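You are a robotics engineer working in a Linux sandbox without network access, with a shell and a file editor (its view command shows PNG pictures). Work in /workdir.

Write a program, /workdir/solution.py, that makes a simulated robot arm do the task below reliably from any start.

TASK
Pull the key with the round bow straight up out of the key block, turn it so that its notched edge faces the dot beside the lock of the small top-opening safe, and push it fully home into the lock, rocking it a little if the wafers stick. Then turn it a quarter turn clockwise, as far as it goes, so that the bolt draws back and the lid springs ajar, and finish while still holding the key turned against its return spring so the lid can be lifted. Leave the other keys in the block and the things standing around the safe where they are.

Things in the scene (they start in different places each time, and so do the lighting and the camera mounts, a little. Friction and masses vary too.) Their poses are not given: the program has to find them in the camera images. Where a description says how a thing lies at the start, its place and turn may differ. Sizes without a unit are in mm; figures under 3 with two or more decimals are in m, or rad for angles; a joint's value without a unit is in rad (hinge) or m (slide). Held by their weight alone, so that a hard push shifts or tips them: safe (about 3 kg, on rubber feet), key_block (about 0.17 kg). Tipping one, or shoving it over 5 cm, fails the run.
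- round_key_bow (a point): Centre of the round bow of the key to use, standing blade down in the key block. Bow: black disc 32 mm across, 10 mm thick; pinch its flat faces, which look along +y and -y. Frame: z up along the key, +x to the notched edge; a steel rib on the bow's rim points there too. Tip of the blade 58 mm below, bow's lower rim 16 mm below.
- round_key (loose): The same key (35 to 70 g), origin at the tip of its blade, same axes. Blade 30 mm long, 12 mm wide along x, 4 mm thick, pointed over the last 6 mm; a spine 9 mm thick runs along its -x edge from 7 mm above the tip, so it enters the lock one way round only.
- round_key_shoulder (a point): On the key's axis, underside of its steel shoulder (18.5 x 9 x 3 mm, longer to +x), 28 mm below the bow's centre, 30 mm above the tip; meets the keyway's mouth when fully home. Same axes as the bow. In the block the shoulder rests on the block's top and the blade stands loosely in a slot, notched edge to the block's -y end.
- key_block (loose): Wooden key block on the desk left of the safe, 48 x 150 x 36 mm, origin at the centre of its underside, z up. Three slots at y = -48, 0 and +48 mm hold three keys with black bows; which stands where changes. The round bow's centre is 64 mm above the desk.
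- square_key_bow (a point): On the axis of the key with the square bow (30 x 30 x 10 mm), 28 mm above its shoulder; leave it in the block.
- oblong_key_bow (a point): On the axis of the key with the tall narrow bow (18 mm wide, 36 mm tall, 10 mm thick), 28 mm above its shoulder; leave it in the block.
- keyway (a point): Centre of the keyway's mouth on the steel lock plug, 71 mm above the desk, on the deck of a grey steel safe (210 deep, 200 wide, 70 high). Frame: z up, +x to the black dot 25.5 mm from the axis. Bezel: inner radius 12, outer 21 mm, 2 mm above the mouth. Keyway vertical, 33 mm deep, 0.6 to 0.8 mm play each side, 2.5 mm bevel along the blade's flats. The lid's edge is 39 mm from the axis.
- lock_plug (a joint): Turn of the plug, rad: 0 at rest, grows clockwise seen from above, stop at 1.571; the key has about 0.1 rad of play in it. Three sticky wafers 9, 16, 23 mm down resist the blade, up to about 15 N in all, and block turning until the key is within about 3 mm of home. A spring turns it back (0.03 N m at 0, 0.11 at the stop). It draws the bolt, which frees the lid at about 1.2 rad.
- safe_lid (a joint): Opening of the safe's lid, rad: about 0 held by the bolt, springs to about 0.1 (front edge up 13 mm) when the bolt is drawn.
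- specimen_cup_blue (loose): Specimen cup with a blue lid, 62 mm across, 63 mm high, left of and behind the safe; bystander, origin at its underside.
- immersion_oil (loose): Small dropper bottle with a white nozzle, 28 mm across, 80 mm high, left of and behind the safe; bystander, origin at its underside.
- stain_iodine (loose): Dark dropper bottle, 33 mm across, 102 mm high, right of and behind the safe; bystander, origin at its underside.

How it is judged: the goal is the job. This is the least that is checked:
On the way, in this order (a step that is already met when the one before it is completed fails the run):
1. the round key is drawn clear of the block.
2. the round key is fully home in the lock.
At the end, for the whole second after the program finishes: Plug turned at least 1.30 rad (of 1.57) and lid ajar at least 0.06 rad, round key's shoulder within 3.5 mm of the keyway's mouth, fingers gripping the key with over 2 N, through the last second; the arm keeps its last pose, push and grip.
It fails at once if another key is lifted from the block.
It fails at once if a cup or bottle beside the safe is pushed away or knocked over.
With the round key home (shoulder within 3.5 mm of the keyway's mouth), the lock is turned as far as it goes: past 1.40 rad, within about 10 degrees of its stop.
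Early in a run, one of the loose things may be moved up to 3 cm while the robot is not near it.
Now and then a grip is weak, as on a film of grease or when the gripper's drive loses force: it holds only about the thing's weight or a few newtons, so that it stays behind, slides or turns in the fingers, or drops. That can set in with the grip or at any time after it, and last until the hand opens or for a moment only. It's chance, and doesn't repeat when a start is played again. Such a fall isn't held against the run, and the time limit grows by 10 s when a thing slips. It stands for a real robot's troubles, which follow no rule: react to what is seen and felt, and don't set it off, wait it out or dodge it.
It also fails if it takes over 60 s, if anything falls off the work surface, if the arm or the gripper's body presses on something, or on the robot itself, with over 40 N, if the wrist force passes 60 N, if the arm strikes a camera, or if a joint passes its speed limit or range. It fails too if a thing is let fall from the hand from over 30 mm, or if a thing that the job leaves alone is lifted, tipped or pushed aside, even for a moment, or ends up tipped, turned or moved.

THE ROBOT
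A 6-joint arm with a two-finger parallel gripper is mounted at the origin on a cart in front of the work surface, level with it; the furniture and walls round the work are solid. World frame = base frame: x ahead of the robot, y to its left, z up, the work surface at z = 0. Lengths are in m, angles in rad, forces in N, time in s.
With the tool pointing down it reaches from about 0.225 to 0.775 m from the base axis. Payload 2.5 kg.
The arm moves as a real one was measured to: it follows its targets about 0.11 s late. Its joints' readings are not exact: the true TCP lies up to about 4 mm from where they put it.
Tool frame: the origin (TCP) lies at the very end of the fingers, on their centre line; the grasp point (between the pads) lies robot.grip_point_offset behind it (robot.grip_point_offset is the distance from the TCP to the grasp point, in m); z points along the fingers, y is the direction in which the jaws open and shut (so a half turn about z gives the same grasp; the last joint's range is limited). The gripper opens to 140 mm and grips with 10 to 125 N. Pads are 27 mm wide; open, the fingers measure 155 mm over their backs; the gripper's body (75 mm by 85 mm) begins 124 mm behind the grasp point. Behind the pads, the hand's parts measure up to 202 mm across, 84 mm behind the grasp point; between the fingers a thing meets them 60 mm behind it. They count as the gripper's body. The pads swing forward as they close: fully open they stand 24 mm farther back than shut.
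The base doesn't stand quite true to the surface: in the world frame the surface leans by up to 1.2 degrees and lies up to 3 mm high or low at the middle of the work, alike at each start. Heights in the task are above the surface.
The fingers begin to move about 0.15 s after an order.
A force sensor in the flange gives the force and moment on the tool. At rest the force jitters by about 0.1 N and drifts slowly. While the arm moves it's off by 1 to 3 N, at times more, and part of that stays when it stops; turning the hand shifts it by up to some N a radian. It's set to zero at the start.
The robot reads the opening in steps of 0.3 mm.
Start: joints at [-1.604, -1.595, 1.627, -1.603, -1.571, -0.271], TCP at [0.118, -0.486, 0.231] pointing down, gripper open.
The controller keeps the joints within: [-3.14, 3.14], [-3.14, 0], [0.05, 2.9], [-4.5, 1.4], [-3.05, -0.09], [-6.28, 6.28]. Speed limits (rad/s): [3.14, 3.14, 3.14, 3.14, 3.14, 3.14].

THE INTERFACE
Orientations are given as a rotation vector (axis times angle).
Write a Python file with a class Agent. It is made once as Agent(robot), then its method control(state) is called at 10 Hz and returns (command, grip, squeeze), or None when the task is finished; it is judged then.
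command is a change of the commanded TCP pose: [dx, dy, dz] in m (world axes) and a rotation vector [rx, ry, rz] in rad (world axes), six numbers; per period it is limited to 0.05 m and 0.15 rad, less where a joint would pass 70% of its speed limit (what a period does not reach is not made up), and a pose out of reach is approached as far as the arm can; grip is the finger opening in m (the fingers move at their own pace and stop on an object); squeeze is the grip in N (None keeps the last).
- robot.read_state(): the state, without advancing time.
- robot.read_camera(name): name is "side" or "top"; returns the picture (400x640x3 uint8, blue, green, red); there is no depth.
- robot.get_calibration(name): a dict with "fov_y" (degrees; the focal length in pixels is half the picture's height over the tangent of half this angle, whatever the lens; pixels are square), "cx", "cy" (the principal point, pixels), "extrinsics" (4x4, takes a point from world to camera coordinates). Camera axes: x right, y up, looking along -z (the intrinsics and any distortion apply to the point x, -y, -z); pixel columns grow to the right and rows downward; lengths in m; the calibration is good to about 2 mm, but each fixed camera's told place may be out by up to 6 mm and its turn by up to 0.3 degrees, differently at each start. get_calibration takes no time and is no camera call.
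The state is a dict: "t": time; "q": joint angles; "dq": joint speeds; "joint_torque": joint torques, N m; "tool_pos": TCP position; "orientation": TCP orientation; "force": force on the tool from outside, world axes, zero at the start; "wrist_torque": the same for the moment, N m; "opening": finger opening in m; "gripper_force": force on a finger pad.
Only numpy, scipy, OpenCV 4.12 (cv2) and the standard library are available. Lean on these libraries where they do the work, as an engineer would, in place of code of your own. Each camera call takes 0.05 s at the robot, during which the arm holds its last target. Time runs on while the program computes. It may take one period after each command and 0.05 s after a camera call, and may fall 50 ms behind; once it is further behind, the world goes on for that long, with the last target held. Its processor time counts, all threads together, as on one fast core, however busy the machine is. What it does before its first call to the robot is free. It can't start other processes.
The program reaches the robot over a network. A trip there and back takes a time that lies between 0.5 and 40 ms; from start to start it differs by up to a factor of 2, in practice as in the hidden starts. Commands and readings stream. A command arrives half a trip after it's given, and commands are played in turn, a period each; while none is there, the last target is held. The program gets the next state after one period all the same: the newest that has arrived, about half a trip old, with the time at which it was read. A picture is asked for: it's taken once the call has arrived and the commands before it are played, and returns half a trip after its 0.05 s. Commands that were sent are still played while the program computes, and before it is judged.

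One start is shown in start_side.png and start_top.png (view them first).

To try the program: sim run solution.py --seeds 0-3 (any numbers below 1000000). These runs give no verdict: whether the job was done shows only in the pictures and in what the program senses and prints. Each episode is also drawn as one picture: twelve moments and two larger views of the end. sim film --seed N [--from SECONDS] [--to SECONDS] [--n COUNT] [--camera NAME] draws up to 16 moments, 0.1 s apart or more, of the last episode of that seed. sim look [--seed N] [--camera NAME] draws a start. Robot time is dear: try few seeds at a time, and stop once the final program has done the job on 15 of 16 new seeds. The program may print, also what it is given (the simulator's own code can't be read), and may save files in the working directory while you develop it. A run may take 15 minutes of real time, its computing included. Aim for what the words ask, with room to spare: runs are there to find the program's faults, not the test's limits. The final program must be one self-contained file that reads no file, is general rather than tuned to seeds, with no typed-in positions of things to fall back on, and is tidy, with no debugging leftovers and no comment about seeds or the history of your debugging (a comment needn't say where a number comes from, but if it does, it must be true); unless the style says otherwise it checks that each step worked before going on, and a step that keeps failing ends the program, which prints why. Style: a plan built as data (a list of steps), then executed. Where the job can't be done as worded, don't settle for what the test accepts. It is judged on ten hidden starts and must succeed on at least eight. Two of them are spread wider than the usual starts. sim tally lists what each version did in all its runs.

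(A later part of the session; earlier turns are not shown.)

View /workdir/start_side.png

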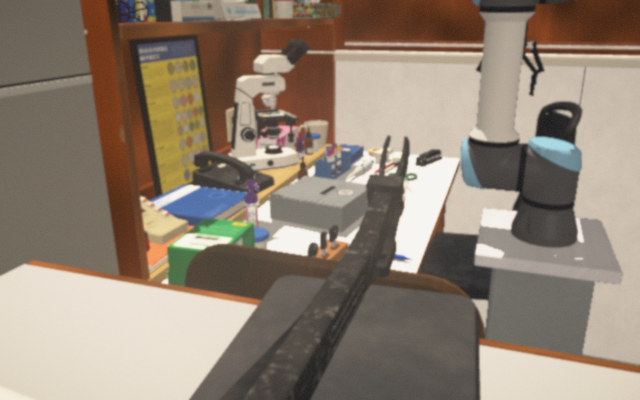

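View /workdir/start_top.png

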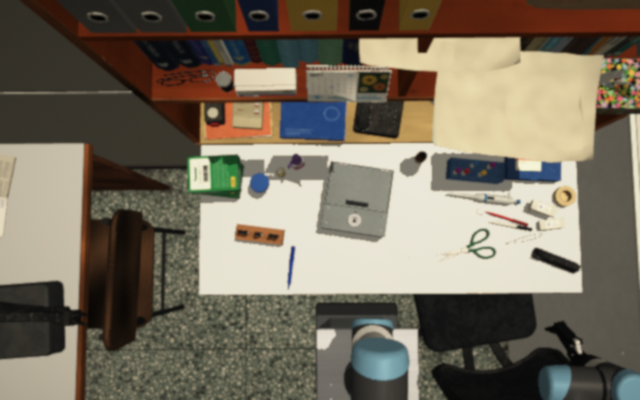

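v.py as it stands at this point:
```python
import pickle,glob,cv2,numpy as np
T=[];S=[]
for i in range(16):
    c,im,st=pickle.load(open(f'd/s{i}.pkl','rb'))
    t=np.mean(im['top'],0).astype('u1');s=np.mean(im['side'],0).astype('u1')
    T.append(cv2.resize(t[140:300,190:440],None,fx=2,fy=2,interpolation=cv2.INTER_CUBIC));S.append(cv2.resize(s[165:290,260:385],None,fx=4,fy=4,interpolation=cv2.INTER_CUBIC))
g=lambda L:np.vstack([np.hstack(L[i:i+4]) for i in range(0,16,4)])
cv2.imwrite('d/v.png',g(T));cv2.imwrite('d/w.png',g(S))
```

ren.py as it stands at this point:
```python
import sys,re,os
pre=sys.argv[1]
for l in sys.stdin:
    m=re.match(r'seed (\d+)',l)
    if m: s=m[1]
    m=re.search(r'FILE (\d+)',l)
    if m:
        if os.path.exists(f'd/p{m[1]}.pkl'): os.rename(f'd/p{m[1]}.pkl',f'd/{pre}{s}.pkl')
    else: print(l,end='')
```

```bash
cd /workdir; cat > v.py <<'E'
import pickle,glob,cv2,numpy as np
def dec(t,sig,lam=0.002):
    fy=np.fft.fftfreq(t.shape[0])[:,None];fx=np.fft.rfftfreq(t.shape[1])[None]
    H=np.exp(-2*np.pi**2*sig**2*(fx**2+fy**2))[...,None]
    return np.fft.irfft2(np.fft.rfft2(t,axes=(0,1))*H*(1+lam)/(H*H+lam),axes=(0,1))
if __name__=='__main__':
  T=[];S=[]
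  for i in range(16):
    c,im,st=pickle.load(open(f'd/s{i}.pkl','rb'))
    t=np.mean(im['top'],0)
    m=((t[...,2]-t[...,0])>60)[190:285,210:340]; y,x=np.nonzero(m); y=int(np.median(y))+190;x=int(np.median(x))+210
    d=dec(t,1.1)
    f=lambda a:cv2.resize(np.clip(a[y-13:y+13,x-31:x+31],0,255).astype('u1'),None,fx=8,fy=8,interpolation=cv2.INTER_NEAREST)
    T.append(np.vstack([f(t),f(d)]))
  g=lambda L:np.vstack([np.hstack(L[i:i+4]) for i in range(0,16,4)])
  cv2.imwrite('d/v.png',g(T))
E
python3 v.py
cat > probe2.py <<'E'
import numpy as np, cv2, pickle
from scipy.spatial.transform import Rotation as R
def down(y): return R.from_euler('xz',[np.pi,y])
class Agent:
    def __init__(s, robot):
        s.r=robot; s.g=None; s.log=[]
    def control(s, st):
        s.st=st
        if s.g is None:
            s.p=st['tool_pos'].copy(); s.R=R.from_rotvec(st['orientation']); s.grip=.14; s.g=s.run()
        s.log.append((st,s.p.copy(),s.R.as_rotvec(),s.grip))
        c=next(s.g,None)
        if c is None: return None
        p,r=c; d=np.r_[p-s.p,(r*s.R.inv()).as_rotvec()]; s.p,s.R=p,r
        return d,s.grip,10
    def move(s,p,r,n,w=0):
        p0,r0=s.p,s.R; dr=(r*r0.inv()).as_rotvec()
        for i in range(1,n+1):
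            u=.5-.5*np.cos(np.pi*i/n)
            yield p0+u*(np.array(p)-p0),R.from_rotvec(u*dr)*r0
        for i in range(w): yield s.p,s.R
    def run(s):
        r=s.r
        c={n:r.get_calibration(n) for n in ('top','side')}
        sh=[]
        snap=lambda: sh.append((s.st,{n:r.read_camera(n) for n in c}))
        snap(); s.grip=.04
        yield from s.move([.40,-.1,.25],down(-.5),14)
        yield from s.move([.32,.42,.13],R.from_euler('y',-.6)*down(0),18,5);snap()
        s.grip=0
        yield from s.move(s.p,s.R,8);snap()
        s.grip=.04
        yield from s.move([.34,.42,.13],R.from_euler('x',-.45)*down(0),10,5);snap()
        yield from s.move([.34,.42,.13],down(0),10,5);snap()
        yield from s.move([.34,.42,.13],down(-1.57),18,5);snap()
        k=int(abs(c['top']['extrinsics'][0][3])*1e9)
        pickle.dump((c,sh,s.log),open(f'd/p{k}.pkl','wb')); print('FILE',k)
E
sim run probe2.py --seeds 1 | python3 ren.py h
cat > v2.py <<'E'
import pickle,cv2,numpy as np
c,sh,log=pickle.load(open('d/h1.pkl','rb'))
T=[cv2.resize(im['top'][200:360,170:330],None,fx=4,fy=4,interpolation=cv2.INTER_CUBIC) for st,im in sh]
S=[cv2.resize(im['side'][90:250,300:460],None,fx=4,fy=4,interpolation=cv2.INTER_CUBIC) for st,im in sh]
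cv2.imwrite('d/w.png',np.vstack([np.hstack(T[:3]),np.hstack(T[3:])]))
cv2.imwrite('d/x.png',np.vstack([np.hstack(S[:3]),np.hstack(S[3:])]))
np.set_printoptions(precision=2,suppress=True,linewidth=200)
for st,p,r,g in log: print(f"{st['t']:.2f}",(st['tool_pos']-p)*1e3,st['force'],st['wrist_torque'],st['opening'],st['gripper_force'],g)
E
python3 v2.py
```

View /workdir/d/v.png

View /workdir/d/w.png

View /workdir/d/x.png

```text
seed 1: ran (12.01 s)
  peaks (forces smoothed over 0.04 s; joint_speed as a share of its limit): {'wrist_N': 1.77, 'joint_speed': 0.55}
  printed:
seed 1 drawn, picture: /workdir/pics/film_17_1.png
1 run
0.00 [0. 0. 0.] [0. 0. 0.] [0.01 0.01 0.  ] 0.140007 0.0 0.14
0.24 [-3.24 -4.44 -0.25] [-0.26 -0.55 -0.07] [-0.09  0.07  0.  ] 0.140007 0.0 0.04
0.34 [-10.66 -14.49  -0.87] [-0.94 -1.34  0.16] [-0.19  0.13 -0.01] 0.135939 0.0 0.04
0.44 [-18.63 -25.58  -1.4 ] [-1.54 -1.72 -0.93] [-0.21  0.16 -0.  ] 0.111531 0.0 0.04
0.54 [-25.68 -35.61  -1.8 ] [-0.38  0.05  0.21] [-0.18  0.15  0.01] 0.086445 0.0 0.04
0.64 [-31.33 -43.93  -2.06] [-0.84 -0.53 -1.45] [-0.14  0.12 -0.01] 0.061359 0.0 0.04
0.74 [-35.37 -50.13  -2.25] [-0.26  1.1  -1.81] [-0.09  0.08 -0.01] 0.040341 0.0 0.04
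0.84 [-38.01 -54.3   -2.4 ] [-0.02  0.57  0.87] [-0.02  0.02  0.01] 0.040002 0.0 0.04
0.94 [-39.94 -57.22  -2.55] [-0.    2.59 -0.26] [0.02 0.01 0.02] 0.040002 0.0 0.04
1.04 [-40.28 -57.83  -2.6 ] [0.34 0.74 1.83] [0.03 0.02 0.03] 0.040002 0.0 0.04
1.14 [-37.9  -54.49  -2.46] [-0.49  2.41 -1.61] [ 0.09 -0.04  0.03] 0.040002 0.0 0.04
1.24 [-33.33 -47.81  -2.15] [ 1.72  2.98 -0.7 ] [ 0.16 -0.07  0.05] 0.040002 0.0 0.04
1.34 [-27.18 -38.73  -1.69] [3.   3.13 1.  ] [ 0.18 -0.11  0.04] 0.040002 0.0 0.04
1.44 [-19.8  -27.95  -1.22] [ 4.3   4.27 -1.05] [ 0.21 -0.13  0.04] 0.040002 0.0 0.04
1.54 [-11.54 -16.11  -0.72] [2.97 4.45 0.42] [ 0.22 -0.15  0.07] 0.040002 0.0 0.04
1.64 [ -5.48 -11.93   0.48] [1.74 4.16 0.09] [ 0.05 -0.11  0.05] 0.040002 0.0 0.04
1.74 [ -2.81 -18.36   2.33] [1.37 1.47 0.07] [-0.14 -0.07  0.05] 0.040002 0.0 0.04
1.84 [ -1.08 -27.43   4.52] [1.89 1.77 1.58] [-0.16 -0.03  0.04] 0.040002 0.0 0.04
1.94 [  0.42 -36.2    6.61] [3.76 2.95 0.26] [-0.15 -0.01  0.06] 0.040002 0.0 0.04
2.04 [  1.81 -44.07   8.52] [0.8  2.3  0.82] [-0.11  0.07  0.04] 0.040002 0.0 0.04
2.14 [  3.08 -50.8   10.15] [ 1.52  4.35 -0.06] [-0.08  0.15  0.04] 0.040002 0.0 0.04
2.24 [  4.19 -56.23  11.4 ] [3.53 3.69 0.03] [-0.04  0.23  0.05] 0.040002 0.0 0.04
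2.34 [  5.09 -60.21  12.23] [1.22 4.12 1.27] [-0.01  0.34  0.07] 0.040002 0.0 0.04
2.44 [  5.71 -62.67  12.67] [0.03 2.67 1.02] [0.04 0.45 0.06] 0.040002 0.0 0.04
2.54 [  6.01 -63.48  12.71] [0.26 4.53 1.32] [0.06 0.57 0.08] 0.040002 0.0 0.04
2.64 [  5.93 -62.5   12.51] [1.27 4.23 1.94] [0.07 0.67 0.07] 0.040002 0.0 0.04
2.74 [  5.43 -59.69  11.95] [-0.55  3.21  3.24] [0.1  0.77 0.09] 0.040002 0.0 0.04
2.84 [  4.55 -55.13  11.05] [0.3  4.03 1.34] [0.1  0.87 0.12] 0.040002 0.0 0.04
2.94 [  3.29 -49.05   9.69] [-1.76  4.54  1.87] [0.11 0.95 0.14] 0.040002 0.0 0.04
3.04 [  1.79 -41.66   7.97] [-0.99  4.23  0.26] [0.1  1.02 0.15] 0.040002 0.0 0.04
3.14 [  0.14 -33.22   5.95] [-0.89  5.69  1.22] [0.09 1.08 0.18] 0.040002 0.0 0.04
3.24 [ -1.57 -24.02   3.7 ] [-1.    6.18 -0.61] [0.1  1.13 0.18] 0.040002 0.0 0.04
3.34 [ -3.28 -14.3    1.36] [-2.11  5.61  0.15] [0.09 1.13 0.18] 0.040002 0.0 0.04
3.44 [-4.34 -7.98 -0.14] [-1.02  4.9   1.88] [0.03 1.11 0.14] 0.040002 0.0 0.04
3.54 [-4.54 -6.39 -0.37] [-0.5   4.89  0.52] [-0.04  1.09  0.11] 0.040002 0.0 0.04
3.64 [-4.51 -6.17 -0.35] [0.22 4.98 0.88] [-0.05  1.07  0.1 ] 0.040002 0.0 0.04
3.74 [-4.49 -6.14 -0.32] [-0.11  5.02  1.08] [-0.05  1.09  0.1 ] 0.040002 0.0 0.04
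3.84 [-4.49 -6.13 -0.3 ] [-0.16  4.75  1.08] [-0.05  1.09  0.09] 0.040002 0.0 0.04
4.09 [-4.48 -6.13 -0.3 ] [-0.25  5.24  0.84] [-0.06  1.08  0.1 ] 0.040002 0.0 0
4.19 [-4.48 -6.13 -0.3 ] [-0.29  4.92  0.94] [-0.06  1.09  0.1 ] 0.035934 0.0 0
4.29 [-4.49 -6.13 -0.3 ] [-0.24  5.08  0.76] [-0.05  1.09  0.1 ] 0.011526 0.0 0
4.39 [-4.49 -6.13 -0.3 ] [-0.34  4.91  0.83] [-0.06  1.1   0.09] 0.0 0.0 0
4.49 [-4.48 -6.13 -0.3 ] [-0.24  5.16  0.76] [-0.06  1.08  0.09] 0.0 0.0 0
4.59 [-4.49 -6.13 -0.3 ] [-0.25  5.03  0.56] [-0.06  1.08  0.08] 0.0 0.0 0
4.69 [-4.48 -6.13 -0.3 ] [-0.35  4.87  0.85] [-0.05  1.09  0.09] 0.0 0.0 0
4.79 [-4.48 -6.13 -0.3 ] [-0.3   5.06  1.01] [-0.06  1.08  0.1 ] 0.0 0.0 0
5.04 [-4.98 -6.22 -0.42] [-0.84  4.94  1.06] [-0.09  1.14  0.08] 0.0 0.0 0.04
5.14 [-6.12 -6.25 -0.68] [-0.69  4.16  1.37] [-0.1   1.18  0.06] 0.0040680000000000004 0.0 0.04
5.24 [-7.11 -6.1  -0.77] [-1.61  5.03  0.34] [-0.06  1.13  0.04] 0.028476 0.0 0.04
5.34 [-7.72 -5.8  -0.8 ] [-1.82  3.59  1.04] [0.05 0.98 0.05] 0.040002 0.0 0.04
5.44 [-7.97 -5.54 -0.77] [-0.57  4.27  1.12] [0.18 0.82 0.06] 0.040002 0.0 0.04
5.54 [-7.92 -5.43 -0.67] [1.32 5.04 1.49] [0.35 0.62 0.08] 0.040002 0.0 0.04
5.64 [-7.57 -5.47 -0.56] [1.26 5.62 0.06] [0.5  0.42 0.1 ] 0.040002 0.0 0.04
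5.74 [-6.94 -5.6  -0.51] [0.84 6.31 0.33] [0.65 0.22 0.12] 0.040002 0.0 0.04
5.84 [-6.07 -5.77 -0.53] [ 2.    5.97 -0.31] [0.78 0.06 0.14] 0.040002 0.0 0.04
5.94 [-5.01 -5.93 -0.61] [ 1.47  6.44 -0.91] [ 0.86 -0.05  0.16] 0.040002 0.0 0.04
6.04 [-4.36 -6.05 -0.65] [ 1.72  5.52 -0.75] [ 0.88 -0.04  0.13] 0.040002 0.0 0.04
6.14 [-4.35 -6.11 -0.52] [ 0.91  5.77 -0.92] [0.84 0.01 0.1 ] 0.040002 0.0 0.04
6.24 [-4.44 -6.14 -0.39] [ 0.81  5.57 -0.83] [0.84 0.02 0.1 ] 0.040002 0.0 0.04
6.34 [-4.45 -6.13 -0.32] [ 0.34  5.96 -0.99] [0.83 0.03 0.1 ] 0.040002 0.0 0.04
6.44 [-4.48 -6.13 -0.31] [ 0.63  5.77 -1.07] [0.83 0.03 0.09] 0.040002 0.0 0.04
6.69 [-4.51 -6.09 -0.35] [ 0.43  5.94 -0.61] [0.88 0.02 0.09] 0.040002 0.0 0.04
6.79 [-4.52 -6.05 -0.47] [ 0.96  6.22 -1.44] [0.9  0.02 0.09] 0.040002 0.0 0.04
6.89 [-4.53 -6.   -0.54] [ 1.04  5.89 -1.3 ] [0.86 0.02 0.09] 0.040002 0.0 0.04
6.99 [-4.55 -6.03 -0.56] [ 1.82  6.13 -0.73] [0.75 0.02 0.11] 0.040002 0.0 0.04
7.09 [-4.55 -6.08 -0.54] [ 1.01  5.81 -0.72] [0.62 0.03 0.09] 0.040002 0.0 0.04
7.19 [-4.55 -6.15 -0.5 ] [ 0.66  5.66 -0.67] [0.47 0.01 0.08] 0.040002 0.0 0.04
7.29 [-4.54 -6.21 -0.44] [ 1.11  4.09 -0.21] [0.32 0.   0.09] 0.040002 0.0 0.04
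7.39 [-4.52 -6.26 -0.38] [ 0.95  3.86 -0.16] [0.17 0.01 0.07] 0.040002 0.0 0.04
7.49 [-4.5  -6.31 -0.32] [1.03 4.63 0.35] [0.06 0.01 0.09] 0.040002 0.0 0.04
7.59 [-4.47 -6.35 -0.27] [ 1.19  4.23 -0.18] [-0.04  0.    0.08] 0.040002 0.0 0.04
7.69 [-4.46 -6.33 -0.23] [ 1.6   4.17 -0.31] [-0.04  0.01  0.09] 0.040002 0.0 0.04
7.79 [-4.44 -6.24 -0.23] [1.7  4.48 0.31] [-0.01 -0.    0.08] 0.040002 0.0 0.04
7.89 [-4.47 -6.17 -0.28] [1.97 4.6  0.21] [ 0.   -0.    0.09] 0.040002 0.0 0.04
7.99 [-4.48 -6.14 -0.29] [2.18 4.8  0.54] [ 0.01 -0.01  0.08] 0.040002 0.0 0.04
8.09 [-4.48 -6.13 -0.29] [1.91 4.56 0.62] [-0.   -0.01  0.09] 0.040002 0.0 0.04
8.35 [-4.48 -6.14 -0.3 ] [1.77 4.58 0.35] [-0.   -0.    0.09] 0.040002 0.0 0.04
8.45 [-4.49 -6.14 -0.31] [ 2.    5.   -0.27] [0.01 0.   0.1 ] 0.040002 0.0 0.04
8.55 [-4.48 -6.13 -0.29] [1.21 5.1  0.46] [-0.01 -0.    0.08] 0.040002 0.0 0.04
8.65 [-4.48 -6.14 -0.3 ] [ 1.07  4.58 -0.15] [0.   0.   0.08] 0.040002 0.0 0.04
8.75 [-4.49 -6.13 -0.29] [1.97 4.51 0.01] [ 0.01 -0.01  0.09] 0.040002 0.0 0.04
8.85 [-4.48 -6.14 -0.3 ] [1.76 3.6  0.4 ] [-0.01 -0.01  0.07] 0.040002 0.0 0.04
8.95 [-4.48 -6.14 -0.3 ] [ 1.11  3.8  -0.91] [0.   0.01 0.07] 0.040002 0.0 0.04
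9.05 [-4.49 -6.13 -0.3 ] [ 2.73  3.18 -0.35] [-0.01  0.    0.08] 0.040002 0.0 0.04
9.15 [-4.49 -6.13 -0.3 ] [1.99 2.46 0.98] [-0.01 -0.    0.05] 0.040002 0.0 0.04
9.25 [-4.48 -6.14 -0.3 ] [2.05 2.73 0.27] [0.   0.01 0.03] 0.040002 0.0 0.04
9.35 [-4.48 -6.13 -0.3 ] [0.78 1.26 0.2 ] [-0.01  0.    0.03] 0.040002 0.0 0.04
9.45 [-4.48 -6.14 -0.3 ] [ 0.82  1.61 -0.02] [-0.01  0.    0.02] 0.040002 0.0 0.04
9.55 [-4.48 -6.13 -0.29] [1.16 1.98 0.33] [-0.02 -0.01  0.02] 0.040002 0.0 0.04
9.65 [-4.48 -6.14 -0.3 ] [0.88 0.17 0.23] [-0.02  0.01  0.01] 0.040002 0.0 0.04
9.75 [-4.49 -6.13 -0.3 ] [-0.28  0.76  1.07] [-0.02  0.02 -0.02] 0.040002 0.0 0.04
9.85 [-4.48 -6.14 -0.3 ] [-0.5   0.05  0.2 ] [-0.02  0.   -0.  ] 0.040002 0.0 0.04
9.95 [-4.48 -6.13 -0.29] [-0.63 -0.04 -0.71] [-0.02  0.01 -0.02] 0.040002 0.0 0.04
10.05 [-4.49 -6.14 -0.3 ] [0.29 0.41 0.58] [-0.02  0.01 -0.  ] 0.040002 0.0 0.04
10.15 [-4.48 -6.14 -0.3 ] [-0.04  0.    0.51] [-0.03  0.02 -0.01] 0.040002 0.0 0.04
10.25 [-4.48 -6.13 -0.29] [ 0.02 -0.27  0.  ] [-0.02  0.02 -0.  ] 0.040002 0.0 0.04
10.35 [-4.48 -6.14 -0.3 ] [-0.3  -0.31  0.18] [-0.02  0.02 -0.  ] 0.040002 0.0 0.04
10.45 [-4.48 -6.13 -0.3 ] [0.09 0.15 0.14] [-0.02  0.    0.01] 0.040002 0.0 0.04
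10.55 [-4.48 -6.14 -0.3 ] [ 0.3  -0.04  0.12] [-0.02  0.02  0.  ] 0.040002 0.0 0.04
```

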